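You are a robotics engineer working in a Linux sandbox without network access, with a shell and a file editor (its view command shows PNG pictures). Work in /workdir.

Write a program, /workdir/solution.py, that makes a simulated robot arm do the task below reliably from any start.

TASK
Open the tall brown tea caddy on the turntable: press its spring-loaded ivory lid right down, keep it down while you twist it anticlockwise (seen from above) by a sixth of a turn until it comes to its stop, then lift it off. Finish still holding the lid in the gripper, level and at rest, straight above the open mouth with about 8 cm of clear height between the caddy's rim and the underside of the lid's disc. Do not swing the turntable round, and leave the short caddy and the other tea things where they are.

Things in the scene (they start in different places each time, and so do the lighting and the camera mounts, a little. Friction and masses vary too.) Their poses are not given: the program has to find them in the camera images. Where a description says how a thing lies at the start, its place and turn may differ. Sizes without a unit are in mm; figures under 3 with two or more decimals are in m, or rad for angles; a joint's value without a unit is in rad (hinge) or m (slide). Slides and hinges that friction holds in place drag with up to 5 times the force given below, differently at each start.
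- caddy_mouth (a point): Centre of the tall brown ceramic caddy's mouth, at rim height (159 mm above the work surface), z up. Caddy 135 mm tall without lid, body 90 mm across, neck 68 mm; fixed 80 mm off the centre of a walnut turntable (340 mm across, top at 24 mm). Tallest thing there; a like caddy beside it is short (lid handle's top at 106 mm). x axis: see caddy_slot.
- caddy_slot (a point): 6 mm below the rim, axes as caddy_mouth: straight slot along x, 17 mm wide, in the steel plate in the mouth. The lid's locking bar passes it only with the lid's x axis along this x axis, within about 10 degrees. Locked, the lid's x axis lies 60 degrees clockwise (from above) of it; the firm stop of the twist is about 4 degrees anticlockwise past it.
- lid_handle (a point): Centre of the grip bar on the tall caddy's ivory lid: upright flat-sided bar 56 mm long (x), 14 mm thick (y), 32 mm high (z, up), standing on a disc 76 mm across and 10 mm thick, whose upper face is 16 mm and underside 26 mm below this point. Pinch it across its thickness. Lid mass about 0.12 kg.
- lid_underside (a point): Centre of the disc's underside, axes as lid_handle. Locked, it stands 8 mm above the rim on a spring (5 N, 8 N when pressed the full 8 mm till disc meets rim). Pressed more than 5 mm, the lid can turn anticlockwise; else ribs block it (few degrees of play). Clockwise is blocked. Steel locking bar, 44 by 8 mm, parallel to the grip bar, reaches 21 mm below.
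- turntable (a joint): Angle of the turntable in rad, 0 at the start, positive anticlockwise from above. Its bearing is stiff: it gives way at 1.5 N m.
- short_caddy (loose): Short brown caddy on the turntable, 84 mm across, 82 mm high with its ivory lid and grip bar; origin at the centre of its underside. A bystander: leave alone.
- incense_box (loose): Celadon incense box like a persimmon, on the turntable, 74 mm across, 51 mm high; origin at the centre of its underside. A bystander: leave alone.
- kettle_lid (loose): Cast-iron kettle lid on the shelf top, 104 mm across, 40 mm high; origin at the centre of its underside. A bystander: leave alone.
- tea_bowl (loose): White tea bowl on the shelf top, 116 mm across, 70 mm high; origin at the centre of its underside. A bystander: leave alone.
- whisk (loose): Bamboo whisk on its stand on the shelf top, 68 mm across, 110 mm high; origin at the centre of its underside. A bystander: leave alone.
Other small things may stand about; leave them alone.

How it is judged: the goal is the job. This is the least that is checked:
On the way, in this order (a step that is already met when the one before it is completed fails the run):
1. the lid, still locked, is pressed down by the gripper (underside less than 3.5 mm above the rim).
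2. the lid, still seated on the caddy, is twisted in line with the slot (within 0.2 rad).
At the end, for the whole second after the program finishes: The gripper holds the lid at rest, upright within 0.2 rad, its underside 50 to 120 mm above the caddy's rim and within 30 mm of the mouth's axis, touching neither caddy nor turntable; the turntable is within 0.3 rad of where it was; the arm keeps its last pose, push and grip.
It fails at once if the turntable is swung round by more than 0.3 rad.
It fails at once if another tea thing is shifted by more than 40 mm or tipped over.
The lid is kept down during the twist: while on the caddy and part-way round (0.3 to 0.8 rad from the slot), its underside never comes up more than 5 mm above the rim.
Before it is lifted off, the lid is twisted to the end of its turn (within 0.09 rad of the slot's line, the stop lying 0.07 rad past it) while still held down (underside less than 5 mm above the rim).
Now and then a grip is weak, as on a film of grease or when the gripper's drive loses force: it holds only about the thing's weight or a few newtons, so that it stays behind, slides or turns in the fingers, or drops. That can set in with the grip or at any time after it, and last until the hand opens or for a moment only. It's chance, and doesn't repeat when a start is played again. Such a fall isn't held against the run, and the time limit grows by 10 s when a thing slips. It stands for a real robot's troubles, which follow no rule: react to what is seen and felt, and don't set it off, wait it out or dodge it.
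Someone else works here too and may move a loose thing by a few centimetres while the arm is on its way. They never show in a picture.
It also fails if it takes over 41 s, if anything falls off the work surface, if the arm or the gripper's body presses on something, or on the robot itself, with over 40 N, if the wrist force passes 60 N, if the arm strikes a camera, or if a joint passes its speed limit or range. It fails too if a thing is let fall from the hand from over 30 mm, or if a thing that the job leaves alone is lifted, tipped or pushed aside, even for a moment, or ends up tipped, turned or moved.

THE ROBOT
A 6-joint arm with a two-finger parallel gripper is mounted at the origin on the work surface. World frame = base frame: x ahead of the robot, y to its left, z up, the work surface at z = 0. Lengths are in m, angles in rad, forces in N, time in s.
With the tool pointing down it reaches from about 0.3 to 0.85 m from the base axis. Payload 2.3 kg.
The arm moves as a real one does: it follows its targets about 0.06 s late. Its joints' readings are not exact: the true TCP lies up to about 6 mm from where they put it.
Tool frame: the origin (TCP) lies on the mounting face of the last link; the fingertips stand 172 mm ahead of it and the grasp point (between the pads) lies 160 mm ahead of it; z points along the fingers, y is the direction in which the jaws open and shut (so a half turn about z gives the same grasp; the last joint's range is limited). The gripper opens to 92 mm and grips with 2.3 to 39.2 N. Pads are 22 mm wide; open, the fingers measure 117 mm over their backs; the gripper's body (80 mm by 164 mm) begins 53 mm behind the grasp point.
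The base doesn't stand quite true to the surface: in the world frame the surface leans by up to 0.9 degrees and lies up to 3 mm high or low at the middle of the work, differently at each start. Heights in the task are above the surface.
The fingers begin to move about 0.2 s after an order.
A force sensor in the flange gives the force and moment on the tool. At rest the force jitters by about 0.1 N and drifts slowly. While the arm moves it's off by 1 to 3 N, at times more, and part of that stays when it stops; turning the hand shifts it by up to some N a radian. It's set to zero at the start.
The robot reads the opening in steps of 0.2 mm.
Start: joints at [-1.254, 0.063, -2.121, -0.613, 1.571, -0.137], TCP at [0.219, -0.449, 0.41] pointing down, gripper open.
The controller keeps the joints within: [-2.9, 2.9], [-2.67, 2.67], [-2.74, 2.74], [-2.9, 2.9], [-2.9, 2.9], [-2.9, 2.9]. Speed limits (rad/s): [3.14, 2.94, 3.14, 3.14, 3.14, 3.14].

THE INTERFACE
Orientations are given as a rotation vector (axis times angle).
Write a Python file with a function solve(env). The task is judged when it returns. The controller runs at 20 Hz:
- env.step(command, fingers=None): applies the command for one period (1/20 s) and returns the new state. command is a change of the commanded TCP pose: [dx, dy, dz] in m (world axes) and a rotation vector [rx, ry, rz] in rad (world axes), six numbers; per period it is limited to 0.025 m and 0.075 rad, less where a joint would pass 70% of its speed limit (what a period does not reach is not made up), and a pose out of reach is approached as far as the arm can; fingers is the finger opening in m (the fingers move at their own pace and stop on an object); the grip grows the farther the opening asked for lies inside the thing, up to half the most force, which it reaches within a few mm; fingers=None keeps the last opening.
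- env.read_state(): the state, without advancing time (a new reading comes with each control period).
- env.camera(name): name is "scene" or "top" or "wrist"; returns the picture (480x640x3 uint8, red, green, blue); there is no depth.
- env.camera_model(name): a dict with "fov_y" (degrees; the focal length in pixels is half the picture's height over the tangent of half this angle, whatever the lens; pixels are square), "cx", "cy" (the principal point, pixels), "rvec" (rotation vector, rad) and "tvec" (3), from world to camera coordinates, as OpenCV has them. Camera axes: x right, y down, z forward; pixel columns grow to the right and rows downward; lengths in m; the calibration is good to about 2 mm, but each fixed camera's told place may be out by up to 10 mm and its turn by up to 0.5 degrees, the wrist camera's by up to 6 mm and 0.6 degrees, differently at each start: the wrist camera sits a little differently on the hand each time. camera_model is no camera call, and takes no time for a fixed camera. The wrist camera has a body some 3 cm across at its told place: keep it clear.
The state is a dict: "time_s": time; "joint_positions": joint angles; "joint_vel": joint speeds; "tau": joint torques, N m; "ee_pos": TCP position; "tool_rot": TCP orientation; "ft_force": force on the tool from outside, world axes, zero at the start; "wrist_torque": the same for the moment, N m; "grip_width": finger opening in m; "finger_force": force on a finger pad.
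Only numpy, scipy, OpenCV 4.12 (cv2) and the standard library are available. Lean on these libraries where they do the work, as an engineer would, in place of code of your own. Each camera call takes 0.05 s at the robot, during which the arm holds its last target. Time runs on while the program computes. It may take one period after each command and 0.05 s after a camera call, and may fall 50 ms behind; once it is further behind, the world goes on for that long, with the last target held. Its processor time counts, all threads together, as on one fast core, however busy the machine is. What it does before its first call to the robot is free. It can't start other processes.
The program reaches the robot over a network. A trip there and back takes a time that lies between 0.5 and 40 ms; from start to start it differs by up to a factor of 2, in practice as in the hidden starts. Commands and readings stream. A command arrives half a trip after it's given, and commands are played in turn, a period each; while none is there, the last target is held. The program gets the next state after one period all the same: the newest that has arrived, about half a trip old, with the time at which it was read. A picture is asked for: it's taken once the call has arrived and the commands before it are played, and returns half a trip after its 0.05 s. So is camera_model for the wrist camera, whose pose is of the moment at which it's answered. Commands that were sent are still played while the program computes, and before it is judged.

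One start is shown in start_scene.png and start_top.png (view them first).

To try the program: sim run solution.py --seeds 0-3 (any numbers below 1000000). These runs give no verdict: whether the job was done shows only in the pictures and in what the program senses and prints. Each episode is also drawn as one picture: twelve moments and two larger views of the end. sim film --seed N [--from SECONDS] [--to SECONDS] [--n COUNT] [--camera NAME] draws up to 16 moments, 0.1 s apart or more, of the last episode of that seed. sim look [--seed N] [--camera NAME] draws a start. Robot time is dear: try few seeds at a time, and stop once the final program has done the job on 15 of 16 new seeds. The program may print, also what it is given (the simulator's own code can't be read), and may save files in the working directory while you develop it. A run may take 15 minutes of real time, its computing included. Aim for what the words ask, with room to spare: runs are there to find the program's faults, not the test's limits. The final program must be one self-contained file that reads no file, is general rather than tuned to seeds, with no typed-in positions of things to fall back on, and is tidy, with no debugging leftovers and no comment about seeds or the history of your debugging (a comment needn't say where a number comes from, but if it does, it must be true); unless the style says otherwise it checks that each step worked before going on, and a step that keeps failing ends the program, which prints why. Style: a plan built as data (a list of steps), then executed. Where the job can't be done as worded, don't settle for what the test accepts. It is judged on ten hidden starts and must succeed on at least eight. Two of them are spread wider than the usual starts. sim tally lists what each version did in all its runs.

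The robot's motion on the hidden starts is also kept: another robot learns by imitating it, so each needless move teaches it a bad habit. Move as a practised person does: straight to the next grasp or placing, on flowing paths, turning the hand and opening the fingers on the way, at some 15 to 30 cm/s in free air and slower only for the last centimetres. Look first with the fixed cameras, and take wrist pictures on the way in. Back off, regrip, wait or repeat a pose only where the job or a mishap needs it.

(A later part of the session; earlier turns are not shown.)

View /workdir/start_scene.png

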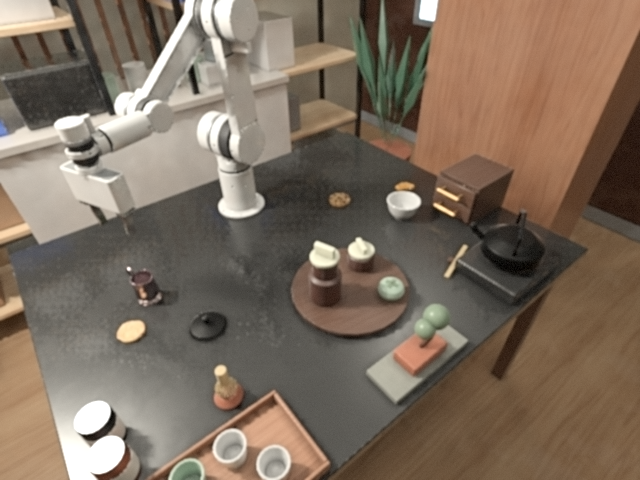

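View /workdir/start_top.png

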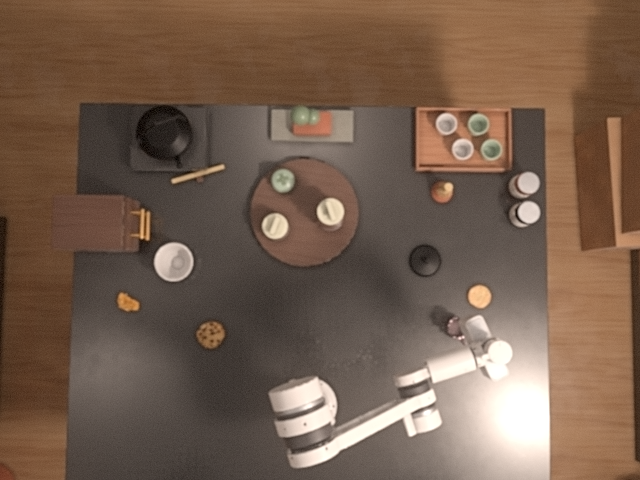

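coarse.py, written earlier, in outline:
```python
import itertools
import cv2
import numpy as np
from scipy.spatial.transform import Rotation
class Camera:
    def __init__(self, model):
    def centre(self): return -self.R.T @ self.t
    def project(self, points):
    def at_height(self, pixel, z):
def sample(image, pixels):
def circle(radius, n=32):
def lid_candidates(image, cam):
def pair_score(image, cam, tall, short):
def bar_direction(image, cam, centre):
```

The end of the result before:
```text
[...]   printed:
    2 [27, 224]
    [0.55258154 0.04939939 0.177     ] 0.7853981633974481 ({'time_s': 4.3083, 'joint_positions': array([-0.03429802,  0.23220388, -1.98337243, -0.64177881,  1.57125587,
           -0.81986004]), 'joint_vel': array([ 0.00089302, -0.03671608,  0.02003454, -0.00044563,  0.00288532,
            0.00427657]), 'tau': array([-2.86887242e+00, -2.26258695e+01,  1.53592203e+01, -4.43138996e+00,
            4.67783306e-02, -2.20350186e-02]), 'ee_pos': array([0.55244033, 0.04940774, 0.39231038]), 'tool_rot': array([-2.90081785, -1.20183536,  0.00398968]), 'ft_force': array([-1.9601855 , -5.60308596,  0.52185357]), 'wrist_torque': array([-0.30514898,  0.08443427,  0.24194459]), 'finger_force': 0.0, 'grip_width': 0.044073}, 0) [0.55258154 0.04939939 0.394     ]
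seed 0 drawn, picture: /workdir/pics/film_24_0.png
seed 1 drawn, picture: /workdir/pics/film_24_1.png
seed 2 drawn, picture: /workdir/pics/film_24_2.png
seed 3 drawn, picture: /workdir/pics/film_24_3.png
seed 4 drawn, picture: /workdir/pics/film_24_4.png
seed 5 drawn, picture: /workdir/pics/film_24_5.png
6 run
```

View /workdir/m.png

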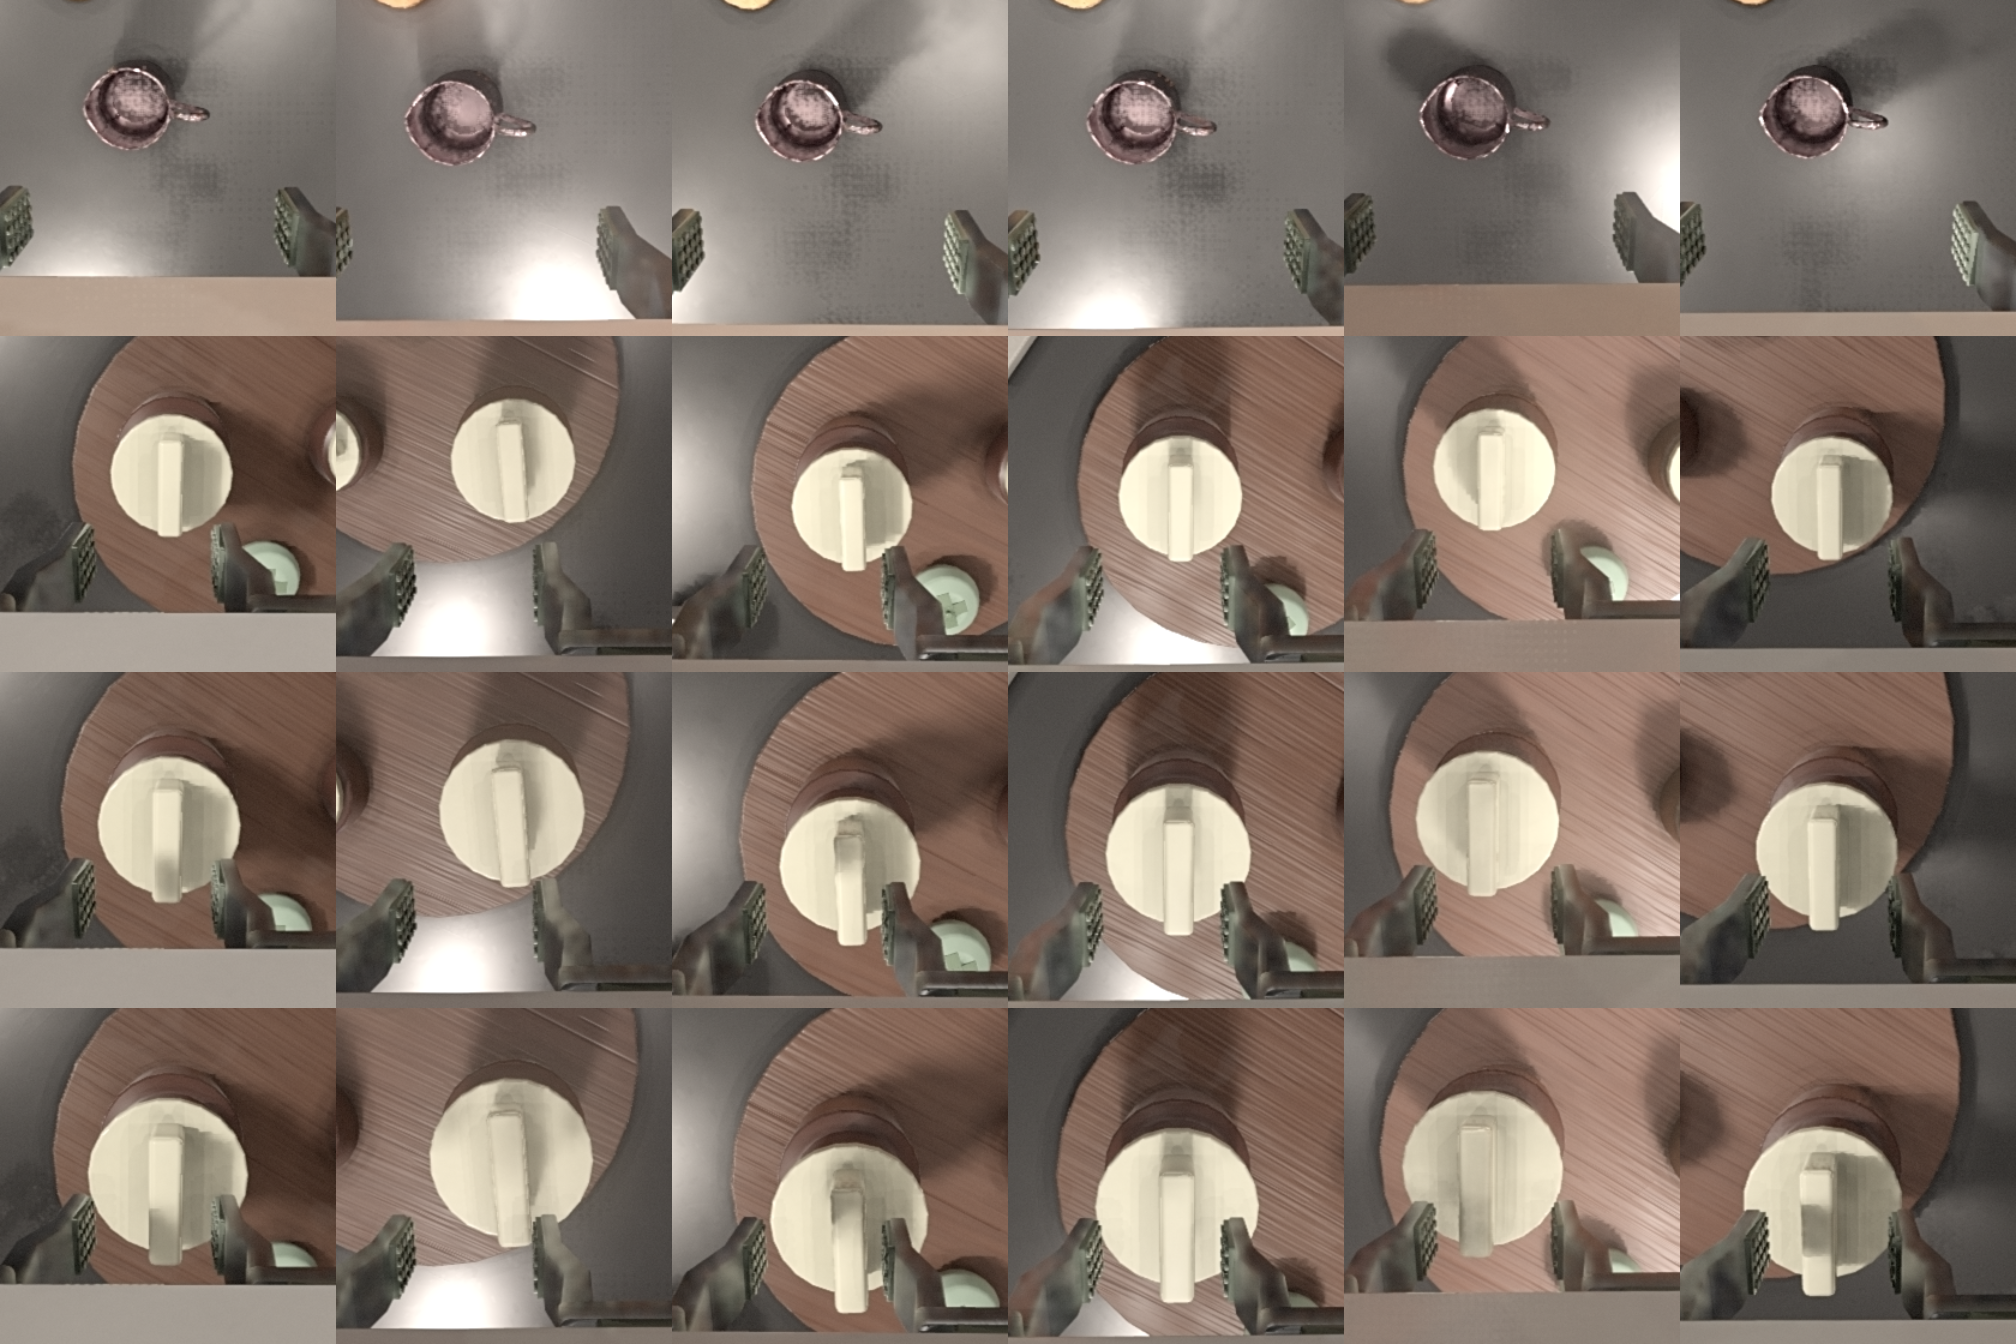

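```bash
cd /workdir; cat > v3.py <<'E'
import pickle,glob,cv2,numpy as np
from coarse import *
rows=[]
np.set_printoptions(precision=3,suppress=True,linewidth=200)
fs=sorted(glob.glob('data/ex*'))
for f in (fs[0],fs[3],fs[4]):
    p,y,pics,log=pickle.load(open(f,'rb'))
    r=[]
    for k in (0,1):
        im,m,s=pics[k]; cam=Camera(m); Rt=Rotation.from_rotvec(s['tool_rot'])
        big=cv2.resize((255*(im[260:390,110:470]/255.)**0.7).astype(np.uint8),None,fx=2.75,fy=2.75,interpolation=cv2.INTER_CUBIC)
        w=s['grip_width']/2
        for sg in(-1,1):
            P=np.array([[.011,sg*w,.172],[-.011,sg*w,.172],[-.011,sg*w,.148],[.011,sg*w,.148]])
            q=((cam.project(Rt.apply(P)+s['ee_pos'])-(110,260)+.5)*2.75).astype(np.int32)
            cv2.polylines(big,[q],True,(255,0,0),1)
        r.append(big)
    rows.append(np.hstack(r))
cv2.imwrite('m.png',np.vstack(rows)[...,::-1])
p,y,pics,log=pickle.load(open(fs[0],'rb'))
for s,k in log[::2]: print(round(s['time_s'],3),round(k,3),s['ee_pos'],s['ft_force'],s['wrist_torque'],round(s['grip_width'],4))
im,m,s=pickle.load(open(fs[3],'rb'))[2][1]
cv2.imwrite('t.png',cv2.resize((255*(im[270:390,190:430]/255.)**0.7).astype(np.uint8),None,fx=8,fy=8,interpolation=cv2.INTER_CUBIC)[...,::-1])
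E
python3 v3.py
```

View /workdir/m.png

View /workdir/t.png

```text
0.275 0.001 [ 0.219 -0.449  0.41 ] [-0.076 -0.116  0.095] [-0.014  0.006  0.009] 0.0919
0.375 0.006 [ 0.22  -0.449  0.411] [ 0.103 -0.005  0.531] [-0.027  0.004 -0.006] 0.0919
0.475 0.01 [ 0.224 -0.444  0.412] [-0.846 -0.399 -0.644] [-0.066  0.016 -0.017] 0.0908
0.575 0.014 [ 0.23  -0.433  0.412] [-0.698 -1.683 -0.558] [-0.052  0.039  0.016] 0.0807
0.675 0.017 [ 0.24  -0.419  0.413] [ 0.001 -0.476 -0.211] [-0.067  0.038  0.004] 0.068
0.775 0.02 [ 0.251 -0.401  0.415] [-0.922 -0.928 -1.537] [-0.079  0.049  0.005] 0.0549
0.875 0.022 [ 0.264 -0.381  0.417] [ 0.317 -0.076 -1.705] [-0.066  0.037  0.013] 0.0457
0.975 0.025 [ 0.279 -0.359  0.42 ] [-2.669  1.378  1.187] [-0.041  0.045  0.022] 0.0442
1.075 0.027 [ 0.296 -0.334  0.422] [-3.773 -1.404  0.79 ] [-0.083  0.068  0.044] 0.0441
1.175 0.028 [ 0.313 -0.307  0.425] [-1.869 -0.557  2.29 ] [-0.103  0.092  0.061] 0.0441
1.275 0.029 [ 0.332 -0.279  0.428] [-2.342 -1.463 -0.293] [-0.097  0.097  0.075] 0.0441
1.375 0.03 [ 0.351 -0.25   0.43 ] [-0.718 -3.375 -0.788] [-0.119  0.1    0.09 ] 0.0441
1.475 0.03 [ 0.37  -0.22   0.432] [-0.875 -2.76  -0.812] [-0.134  0.104  0.099] 0.0441
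1.575 0.03 [ 0.39  -0.19   0.436] [-1.349 -2.469 -0.744] [-0.171  0.12   0.128] 0.0441
1.675 0.029 [ 0.41  -0.16   0.439] [-1.214 -1.781 -0.612] [-0.163  0.138  0.146] 0.0441
1.775 0.029 [ 0.429 -0.131  0.442] [-3.354 -4.884  0.79 ] [-0.179  0.151  0.173] 0.0441
1.875 0.027 [ 0.448 -0.103  0.445] [-3.105 -3.085 -0.17 ] [-0.221  0.12   0.182] 0.0441
1.975 0.026 [ 0.466 -0.076  0.447] [-2.462 -6.189  1.558] [-0.264  0.114  0.199] 0.0441
2.075 0.024 [ 0.484 -0.05   0.45 ] [-1.188 -4.612  1.88 ] [-0.257  0.132  0.216] 0.0441
2.175 0.021 [ 0.499 -0.026  0.452] [-1.071 -4.859 -0.076] [-0.251  0.107  0.214] 0.0441
2.275 0.018 [ 0.514 -0.005  0.454] [-2.476 -5.352 -0.451] [-0.299  0.108  0.239] 0.0441
2.375 0.015 [0.526 0.013 0.456] [-2.721 -5.341  1.198] [-0.311  0.104  0.258] 0.0441
2.475 0.012 [0.536 0.028 0.457] [-1.425 -6.693  0.355] [-0.296  0.086  0.245] 0.0441
2.575 0.008 [0.544 0.04  0.458] [-0.528 -6.549  0.466] [-0.321  0.086  0.258] 0.0441
2.675 0.003 [0.55  0.047 0.459] [-0.81  -5.201  0.909] [-0.315  0.086  0.258] 0.0441
2.775 0 [0.552 0.05  0.459] [-1.228 -5.969 -0.09 ] [-0.317  0.077  0.253] 0.0441
2.875 0 [0.552 0.05  0.459] [-2.192 -5.679 -0.083] [-0.316  0.113  0.242] 0.0441
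3.067 0.043 [0.552 0.05  0.46 ] [-1.488 -5.732 -0.033] [-0.317  0.083  0.239] 0.0441
3.167 0.16 [0.552 0.05  0.458] [-1.622 -6.229  1.348] [-0.321  0.124  0.238] 0.0441
3.267 0.184 [0.552 0.05  0.447] [-2.399 -5.146  2.66 ] [-0.308  0.118  0.221] 0.0441
3.367 0.113 [0.552 0.049 0.429] [-0.947 -4.505  1.132] [-0.294  0.097  0.225] 0.0441
3.467 0 [0.552 0.049 0.416] [-2.621 -5.796 -1.323] [-0.312  0.068  0.245] 0.0441
3.567 0 [0.552 0.049 0.416] [-1.064 -5.618 -0.203] [-0.294  0.085  0.225] 0.0441
3.758 0.043 [0.553 0.049 0.421] [-1.662 -5.599 -0.424] [-0.328  0.087  0.244] 0.0441
3.858 0.16 [0.553 0.049 0.421] [-1.278 -5.859  0.209] [-0.318  0.104  0.233] 0.0441
3.958 0.184 [0.553 0.049 0.413] [-1.066 -5.474  1.253] [-0.309  0.117  0.23 ] 0.0441
4.058 0.113 [0.552 0.049 0.4  ] [-1.013 -5.258  1.256] [-0.296  0.107  0.237] 0.0441
4.158 0 [0.552 0.049 0.391] [-1.553 -5.549 -1.019] [-0.3    0.078  0.221] 0.0441
4.258 0 [0.552 0.049 0.391] [-0.961 -4.578  0.304] [-0.293  0.091  0.223] 0.0441
```

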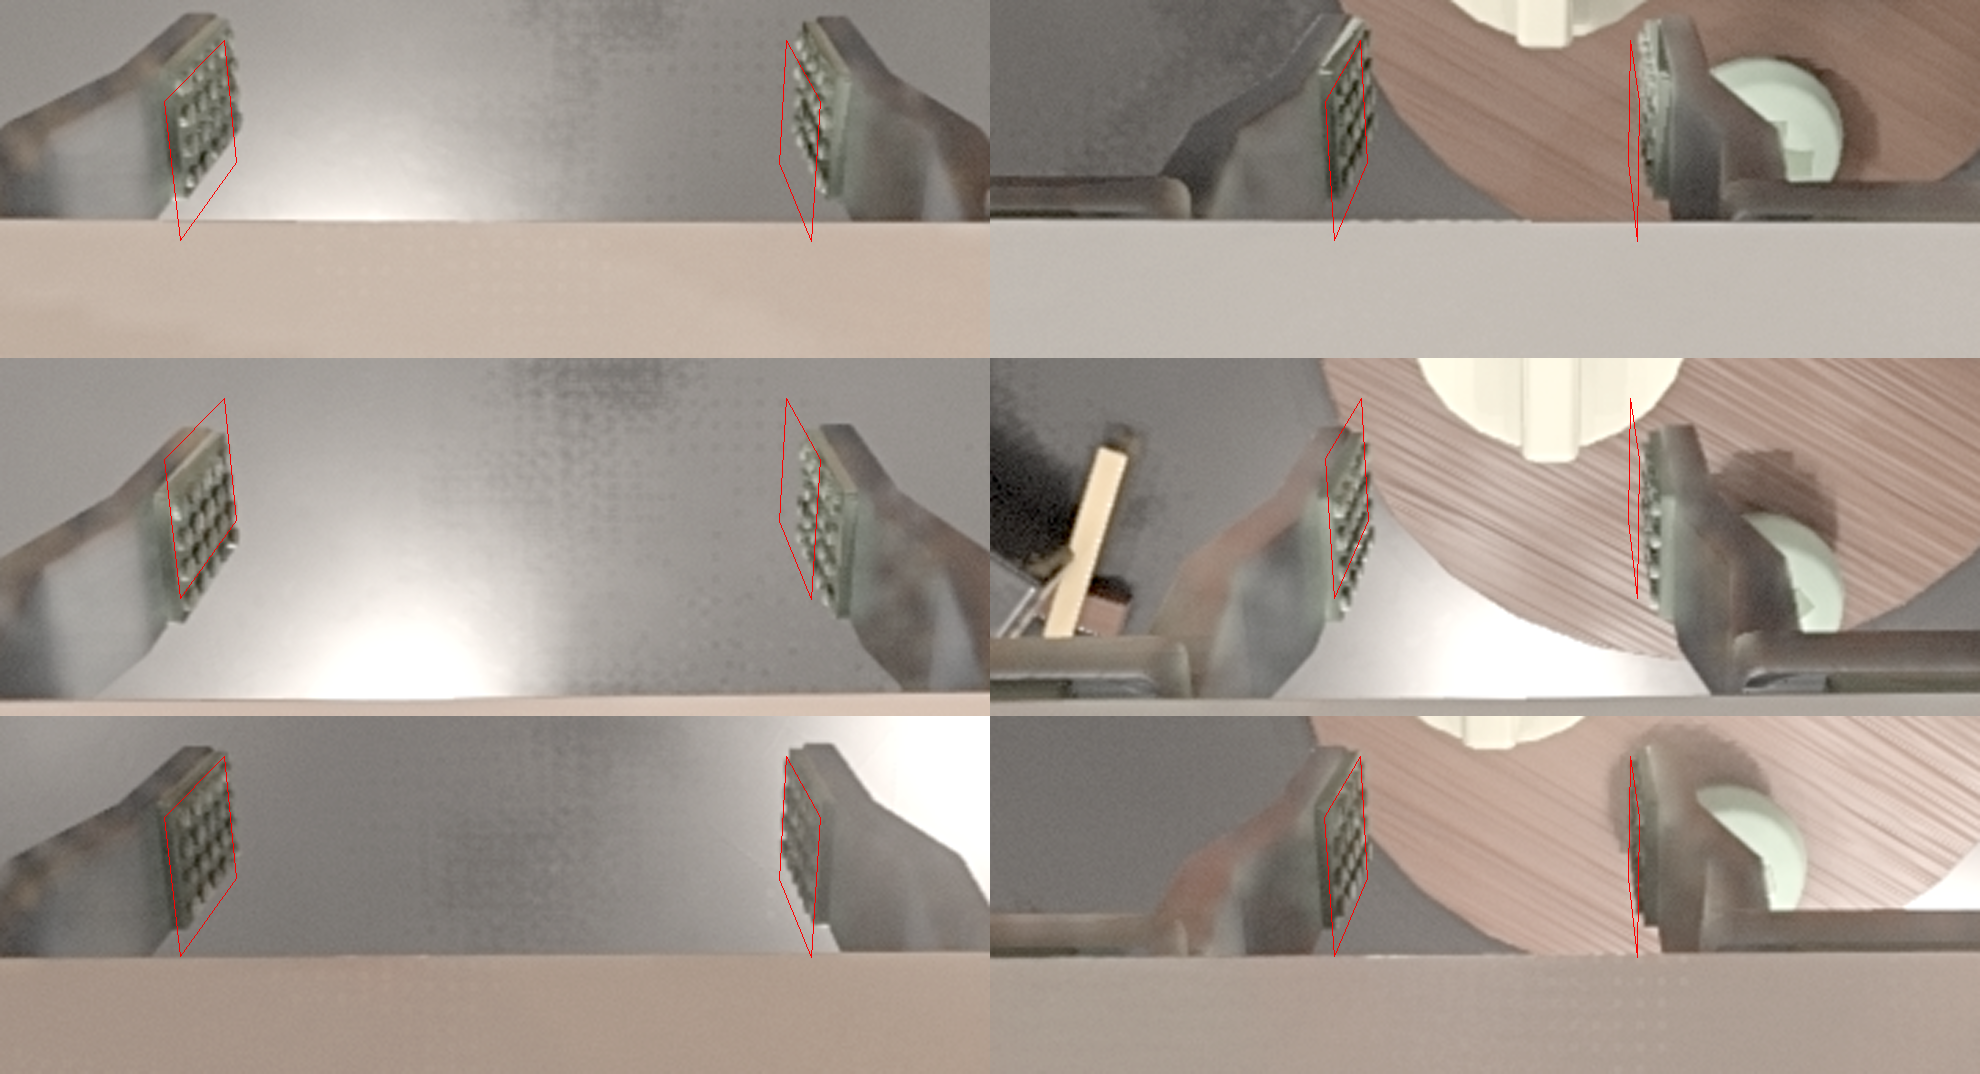

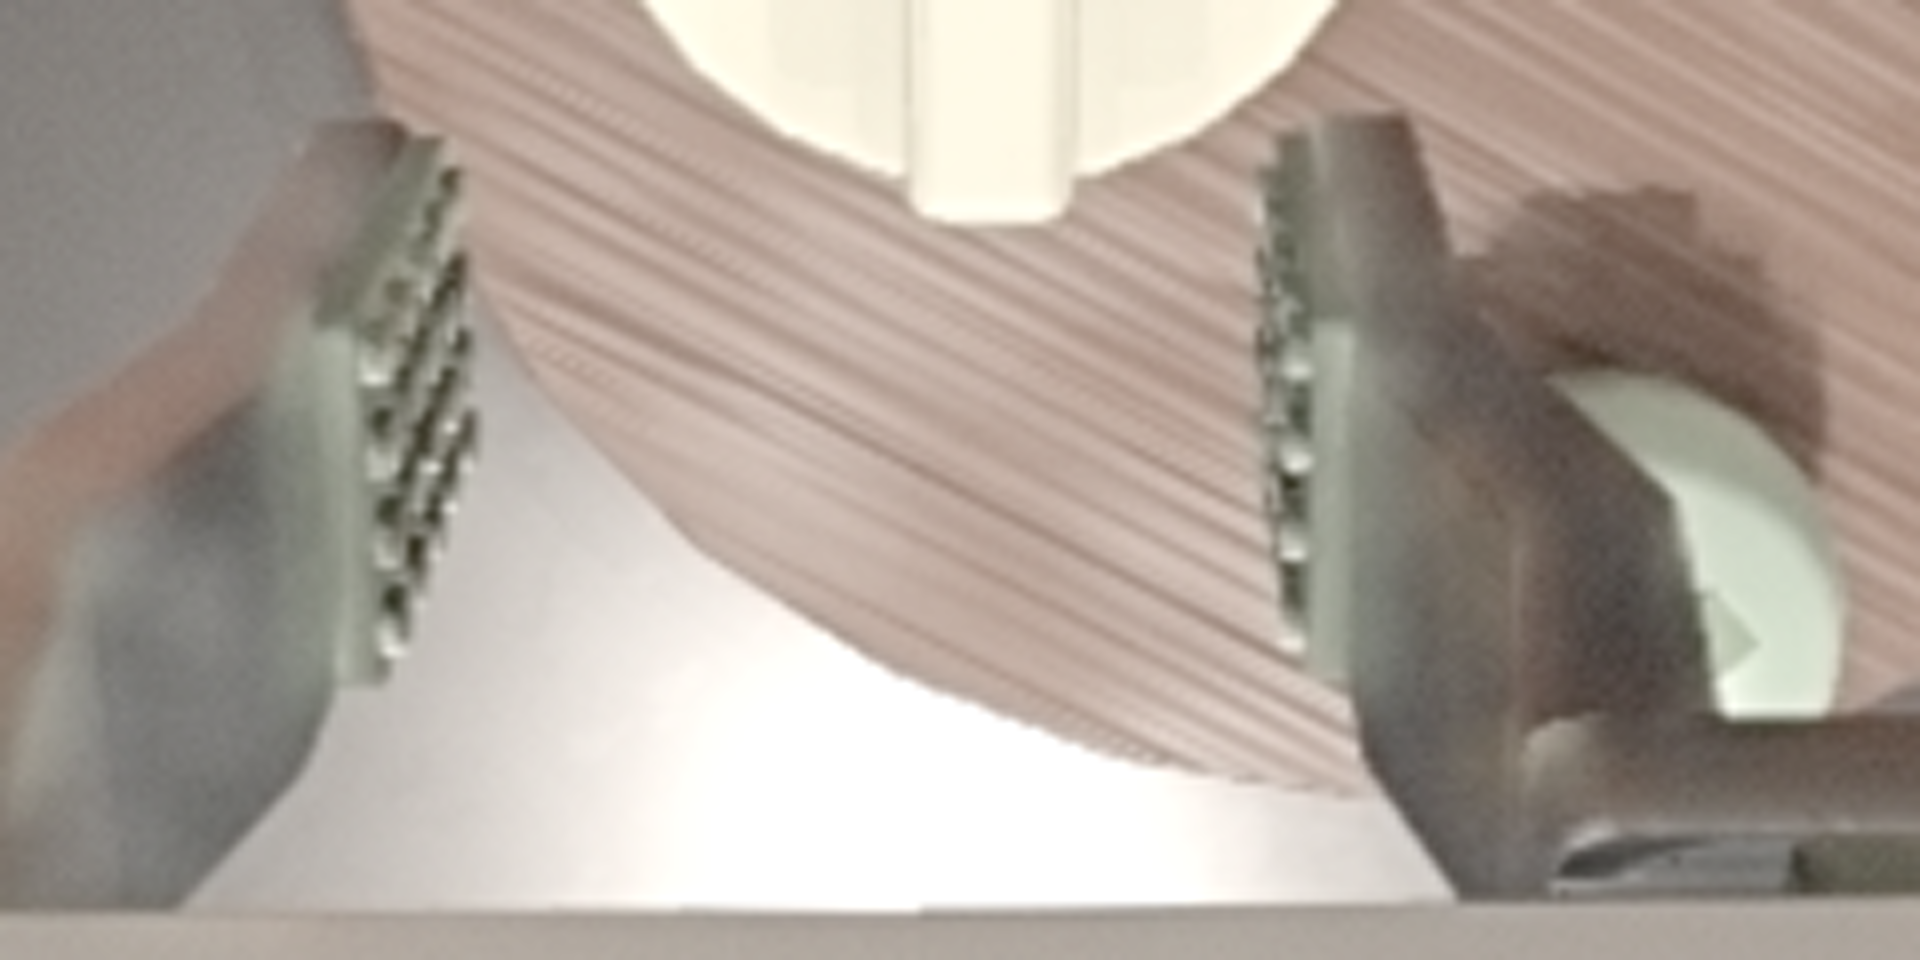

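```bash
cd /workdir; cat > fing.py <<'E'
import pickle,glob,cv2,numpy as np,time
from coarse import *
from scipy.optimize import least_squares
np.set_printoptions(precision=2,suppress=True,linewidth=200)
runs={}
for f in sorted(glob.glob('data/cap*')):
    d=pickle.load(open(f,'rb')); runs[f[-9:-4]]=[(d['wrist'][0],d['state']['grip_width'])]
cam=Camera(d['wrist'][1]); s=d['state']; Rt=Rotation.from_rotvec(s['tool_rot']).as_matrix()
cam.t=cam.t+cam.R@s['ee_pos']; cam.R=cam.R@Rt
for f in sorted(glob.glob('data/ex*')):
    pics=pickle.load(open(f,'rb'))[2]
    runs[f[-9:-4]]+=[(q[0],q[2]['grip_width']) for q in pics[1:]]
px=lambda u,v:np.array([190+(u+.5)/8-.5,270+(v+.5)/8-.5])
L=[(400,120),(320,120),(190,322),(460,150),(480,440),(385,680),(305,775)]
Rr=[(1315,117),(1405,117),(1460,300),(1258,150),(1268,440),(1290,680),(1362,760)]
w=0.044073/2
def proj(P,sg,w,off): return cam.project(P*[1,sg,1]+[0,sg*w,0]+off)
def res(x):
    P=x[3:].reshape(-1,3)
    return np.r_[(proj(P,-1,w,x[:3])-[px(*p) for p in L]).ravel(),(proj(P,1,w,x[:3])-[px(*p) for p in Rr]).ravel(),(P[3]-[.011,0,.172])*2e3,(P[4]-[-.011,0,.172])*2e3]
r=least_squares(res,np.r_[0,0,0,np.tile([0,0,.16],7)])
print(r.x[:3]*1e3,r.x[3:].reshape(-1,3)*1e3,r.fun)
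# vertices, mm
V=np.array([[11.5,3,172],[11.5,7.5,172],[11.5,10,151],[11.5,20,132],[10,0,172],[-10,0,172],[-10,0,151]])*1e-3
E=[(0,1),(1,2),(2,3),(4,5),(5,6)]
def pts(V,n=8):
    u=np.linspace(.12,.88,n)[:,None]
    return np.vstack([V[a]+u*(V[b]-V[a]) for a,b in E]),np.vstack([np.tile(V[b]-V[a],(n,1)) for a,b in E])
def geom(V,w,off):
    P,D=pts(V); q=np.vstack([proj(P,sg,w,off) for sg in(-1,1)]); t=np.vstack([proj(P+.01*D,sg,w,off) for sg in(-1,1)])-q
    t/=np.linalg.norm(t,axis=1)[:,None]; return q,t[:,::-1]*[1,-1]
def grads(im):
    g=np.log(cv2.GaussianBlur(im.astype(np.float32),(0,0),1.0)+20)
    return cv2.Sobel(g,cv2.CV_32F,1,0)/8,cv2.Sobel(g,cv2.CV_32F,0,1)/8
G={k:[(grads(im),w) for im,w in v] for k,v in runs.items()}
def score(V,k,offs):
    tot=0
    for (gx,gy),w in G[k]:
        P,_=pts(V); _,n=geom(V,w,np.zeros(3))
        q=np.concatenate([proj(P[None],sg,w,0*offs[:,None]+0) *0+cam.project(P[None]*[1,sg,1]+[0,sg*w,0]+offs[:,None]) for sg in(-1,1)],1)
        d=sample(gx,q)*n[:,:1]+sample(gy,q)*n[:,1:]
        d=np.linalg.norm(d.reshape(len(offs),-1,8,3).mean(2),axis=-1)
        tot=tot+np.sqrt(d).mean(1)
    return tot/len(G[k])
grid=lambda a,b:np.stack(np.meshgrid(a,a,b,indexing='ij'),-1).reshape(-1,3)
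from scipy.optimize import minimize
for it in range(4):
    O={}
    for k in G:
        o=grid(np.arange(-8,8.1,1)*1e-3,np.arange(-8,8.1,2)*1e-3); o=o[np.argmax(score(V,k,o))]
        o=o+grid(np.arange(-1,1.1,.2)*1e-3,np.arange(-2,2.1,.4)*1e-3); sc=score(V,k,o); O[k]=o[np.argmax(sc)]
    print(np.array(list(O.values())).T*1e3,np.mean(list(O.values()),0)*1e3)
    for i,j in [(0,0),(1,0),(1,1),(2,1),(2,0),(3,1),(3,0),(3,2),(4,1),(5,1),(5,0),(6,0),(6,1)]:
        best=[]
        ds=np.arange(-6,7)*(.4e-3 if it<2 else .15e-3)
        for dd in ds:
            W=V.copy(); W[i,j]+=dd; best.append(sum(score(W,k,O[k][None])[0]*len(G[k])**.5 for k in G))
        V[i,j]+=ds[np.argmax(best)]
    print(V*1e3,max(best))
rows=[]
for k in runs:
    im,w=runs[k][-1 if len(runs[k])==1 else 1]
    big=cv2.resize((255*(im[260:390,110:470]/255.)**0.7).astype(np.uint8),None,fx=1.8,fy=1.8,interpolation=cv2.INTER_CUBIC)
    for q in ((geom(V,w,O[k])[0]-(110,260)+.5)*1.8).astype(int): cv2.circle(big,q,1,(255,0,0),-1)
    rows.append(big)
cv2.imwrite('m.png',np.vstack([np.hstack(rows[i:i+3]) for i in range(0,15,3)])[...,::-1])
E
python3 fing.py
```

View /workdir/m.png

```text
[-4.56  1.81 -0.81] [[ 12.73   3.03 167.8 ]
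 [ 11.23   8.42 171.47]
 [ 12.14   8.   145.36]
 [  9.87   0.29 171.45]
 [ -9.87   0.67 172.55]
 [ -9.11   0.57 147.72]
 [-11.84   3.91 144.42]] [ 0.   -0.21  0.   -0.21  0.   -1.4   0.75 -1.12  0.12  1.13  0.   -0.02  0.   -0.97 -0.    0.21 -0.    0.21 -0.    1.4   0.22 -1.09 -1.12  1.17 -0.    0.02 -0.    0.96 -2.25  0.58 -1.11  2.25  1.33
  1.11]
[[-8.6 -8.4 -7.2 -7.  -6.8 -8.2 -7.4 -8.4 -2.8 -3.  -3.2 -8.  -3.4 -0.  -6.2 -7.4]
 [-5.6 -3.8  0.8  2.4  5.4  4.2 -7.8 -7.4  8.   2.   8.   5.8 -7.   6.2 -2.4  7.8]
 [ 7.6 -2.4 -5.2 -9.2  2.8 -8.  -6.  -2.4  7.6  6.4 -7.2 -9.2 -8.8 -8.4 -6.8 -9.2]] [-6.    1.04 -3.65]
[[ 11.5   3.  172. ]
 [ 11.5   7.5 172. ]
 [ 11.5  10.  151. ]
 [ 11.5  20.  132. ]
 [ 10.    0.  172. ]
 [-10.    0.  172. ]
 [-10.    0.  151. ]] 3.28173418102884
[[-8.6 -8.4 -7.2 -7.  -6.8 -8.2 -7.4 -8.4 -2.8 -3.  -3.2 -8.  -3.4 -0.  -6.2 -7.4]
 [-5.6 -3.8  0.8  2.4  5.4  4.2 -7.8 -7.4  8.   2.   8.   5.8 -7.   6.2 -2.4  7.8]
 [ 7.6 -2.4 -5.2 -9.2  2.8 -8.  -6.  -2.4  7.6  6.4 -7.2 -9.2 -8.8 -8.4 -6.8 -9.2]] [-6.    1.04 -3.65]
[[ 11.5   3.  172. ]
 [ 11.5   7.5 172. ]
 [ 11.5  10.  151. ]
 [ 11.5  20.  132. ]
 [ 10.    0.  172. ]
 [-10.    0.  172. ]
 [-10.    0.  151. ]] 3.28173418102884
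[[-8.6 -8.4 -7.2 -7.  -6.8 -8.2 -7.4 -8.4 -2.8 -3.  -3.2 -8.  -3.4 -0.  -6.2 -7.4]
 [-5.6 -3.8  0.8  2.4  5.4  4.2 -7.8 -7.4  8.   2.   8.   5.8 -7.   6.2 -2.4  7.8]
 [ 7.6 -2.4 -5.2 -9.2  2.8 -8.  -6.  -2.4  7.6  6.4 -7.2 -9.2 -8.8 -8.4 -6.8 -9.2]] [-6.    1.04 -3.65]
[[ 11.5    3.   172.  ]
 [ 11.5    7.5  172.  ]
 [ 11.5   10.   151.  ]
 [ 11.5   20.   132.  ]
 [ 10.    -0.15 172.  ]
 [-10.3    0.15 172.  ]
 [ -9.7   -0.3  151.  ]] 3.297075096091956
[[-8.6 -8.4 -7.2 -7.  -3.8 -8.4 -7.8 -8.4 -2.8 -4.2 -3.  -8.  -3.  -0.  -6.2 -8.4]
 [-5.6 -3.8  0.8  2.4  8.6  4.2 -7.8 -7.4  8.   2.   8.   6.  -5.8  6.4 -2.4  6.8]
 [ 7.6 -2.4 -5.2 -9.2  4.  -8.  -5.2 -2.4  7.6 -3.6 -7.2 -9.6 -9.6 -8.8 -6.8 -8. ]] [-5.95  1.27 -4.17]
[[ 11.5    3.   172.  ]
 [ 11.5    7.5  172.  ]
 [ 11.5   10.   151.  ]
 [ 11.35  20.15 132.  ]
 [ 10.    -0.3  172.  ]
 [-10.45   0.15 172.  ]
 [ -9.55  -0.45 151.  ]] 3.316303380500786
```

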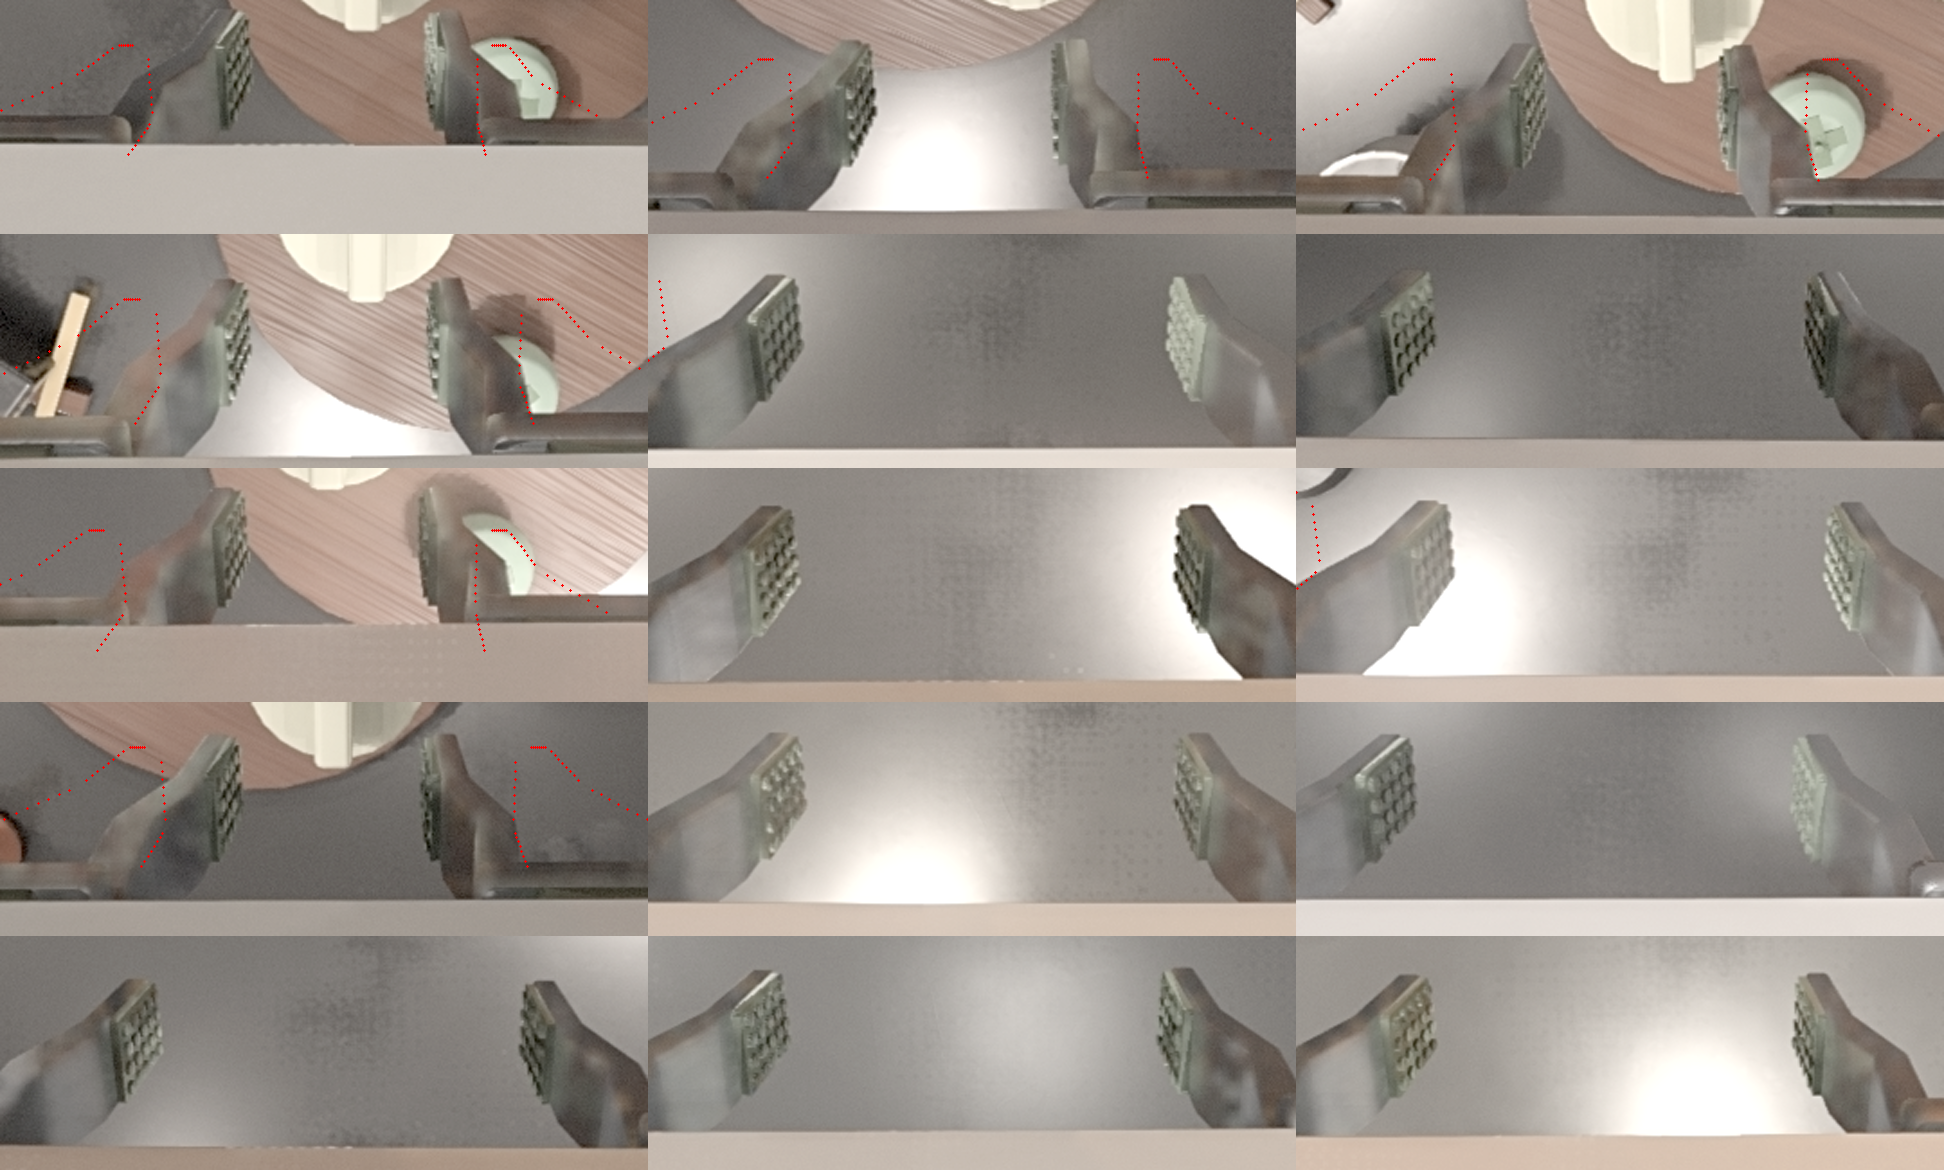

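```bash
cd /workdir; python3 - <<'E'
s=open('fing.py').read()
s=s.replace("d['state']['grip_width'])","d['state']['grip_width']/2)").replace("q[2]['grip_width'])","q[2]['grip_width']/2)")
s=s.replace("[[11.5,3,172],[11.5,7.5,172],[11.5,10,151],[11.5,20,132],[10,0,172],[-10,0,172],[-10,0,151]]","[[11.2,3,172],[11.2,8,172],[11.2,10.5,152],[11.2,20,132],[10,0,171],[-10,0,171],[-9.5,0,149],[-11,3.5,148],[-11,7,138]]")
s=s.replace("(5,6)]\n","(5,6),(7,8)]\n").replace("(6,0),(6,1)]","(6,0),(6,1),(7,1),(8,1)]")
s=s.replace("q=np.concatenate([proj(P[None],sg,w,0*offs[:,None]+0) *0+","q=np.concatenate([")
open('fing.py','w').write(s)
E
python3 fing.py
```

View /workdir/m.png

```text
[-4.56  1.81 -0.81] [[ 12.73   3.03 167.8 ]
 [ 11.23   8.42 171.47]
 [ 12.14   8.   145.36]
 [  9.87   0.29 171.45]
 [ -9.87   0.67 172.55]
 [ -9.11   0.57 147.72]
 [-11.84   3.91 144.42]] [ 0.   -0.21  0.   -0.21  0.   -1.4   0.75 -1.12  0.12  1.13  0.   -0.02  0.   -0.97 -0.    0.21 -0.    0.21 -0.    1.4   0.22 -1.09 -1.12  1.17 -0.    0.02 -0.    0.96 -2.25  0.58 -1.11  2.25  1.33
  1.11]
[[ 4.  -2.8 -5.2 -3.8 -2.6 -0.   1.4 -0.4 -0.6 -0.  -0.4  0.6 -2.4 -2.8 -3.6  0.2]
 [ 1.4 -4.   0.8  1.8  1.4 -2.8 -0.   2.2  3.   0.2  2.6 -5.4  0.8 -1.4 -3.6 -0.4]
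 [ 1.2 -4.  -0.  -4.  -3.2 -9.6  1.2 -7.6 -4.4 -5.6 -4.  -6.8 -7.2 -5.2 -0.  -8. ]] [-1.15 -0.21 -4.2 ]
[[ 11.6   3.  172. ]
 [ 10.8   7.2 172. ]
 [  9.6   8.9 152. ]
 [  8.8  17.6 131.2]
 [ 10.    0.  171. ]
 [ -7.6   0.4 171. ]
 [ -7.1   0.  149. ]
 [-11.    2.7 148. ]
 [-11.    6.6 138. ]] 8.04595599707686
[[ 3.8 -2.4 -4.2 -3.2 -3.  -1.2  1.  -0.2 -0.   0.4  0.2  0.8 -4.6 -0.2 -3.2  2.4]
 [ 1.2 -3.8  1.   2.2  1.  -2.2  0.2  2.   3.2  0.4  2.6 -5.4  1.8 -1.2 -3.6 -0.2]
 [ 2.  -4.  -2.4 -5.2 -2.4 -6.   2.4 -7.6 -5.2 -6.  -4.8 -6.4 -1.2 -4.4 -0.4 -8. ]] [-0.85 -0.05 -3.73]
[[ 11.6   3.  172. ]
 [ 11.2   7.6 172. ]
 [  9.6   8.9 152. ]
 [  8.8  16.8 131.6]
 [ 10.   -0.4 171. ]
 [ -8.    0.4 171. ]
 [ -7.1   0.  149. ]
 [-11.    2.7 148. ]
 [-11.    5.8 138. ]] 9.025685457942531
[[ 4.2 -2.4 -4.4 -3.2 -3.  -0.8  1.2 -0.2 -0.   0.4  0.2  0.8 -4.6 -0.2 -3.2  2.2]
 [ 1.6 -3.8  1.   2.2  1.  -2.   0.2  2.   3.2  0.4  2.6 -5.4  1.8 -1.2 -3.6 -0.2]
 [-0.  -4.  -2.  -5.2 -2.8 -6.4  1.6 -7.6 -5.2 -6.  -4.8 -6.8 -1.2 -4.4 -0.4 -6.8]] [-0.81 -0.01 -3.88]
[[ 11.3    3.   172.  ]
 [ 11.2    7.75 172.  ]
 [  9.6    8.9  152.  ]
 [  8.95  16.5  131.9 ]
 [ 10.    -0.25 171.  ]
 [ -7.85   0.25 171.  ]
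 [ -6.95  -0.15 149.  ]
 [-11.     3.   148.  ]
 [-11.     5.65 138.  ]] 9.128953911104498
[[ 4.2 -2.4 -4.2 -3.2 -2.6 -0.8  1.2 -0.2 -0.   0.4  0.2  1.  -4.6 -0.2 -3.2  2.2]
 [ 1.6 -3.8  1.   2.2  1.4 -2.   0.2  2.   3.2  0.4  2.6 -5.4  2.  -1.2 -3.6 -0.2]
 [ 0.  -4.  -2.4 -5.2 -3.6 -6.8  1.6 -7.6 -5.2 -6.  -4.4 -6.8 -1.2 -4.4 -0.8 -6.8]] [-0.76  0.02 -3.98]
[[ 11.3    3.   172.  ]
 [ 11.2    7.75 172.  ]
 [  9.75   8.75 152.  ]
 [  9.1   16.2  131.6 ]
 [ 10.    -0.25 171.  ]
 [ -7.85   0.25 171.  ]
 [ -6.8   -0.15 149.  ]
 [-11.     3.   148.  ]
 [-11.     5.65 138.  ]] 9.162187523298318
```

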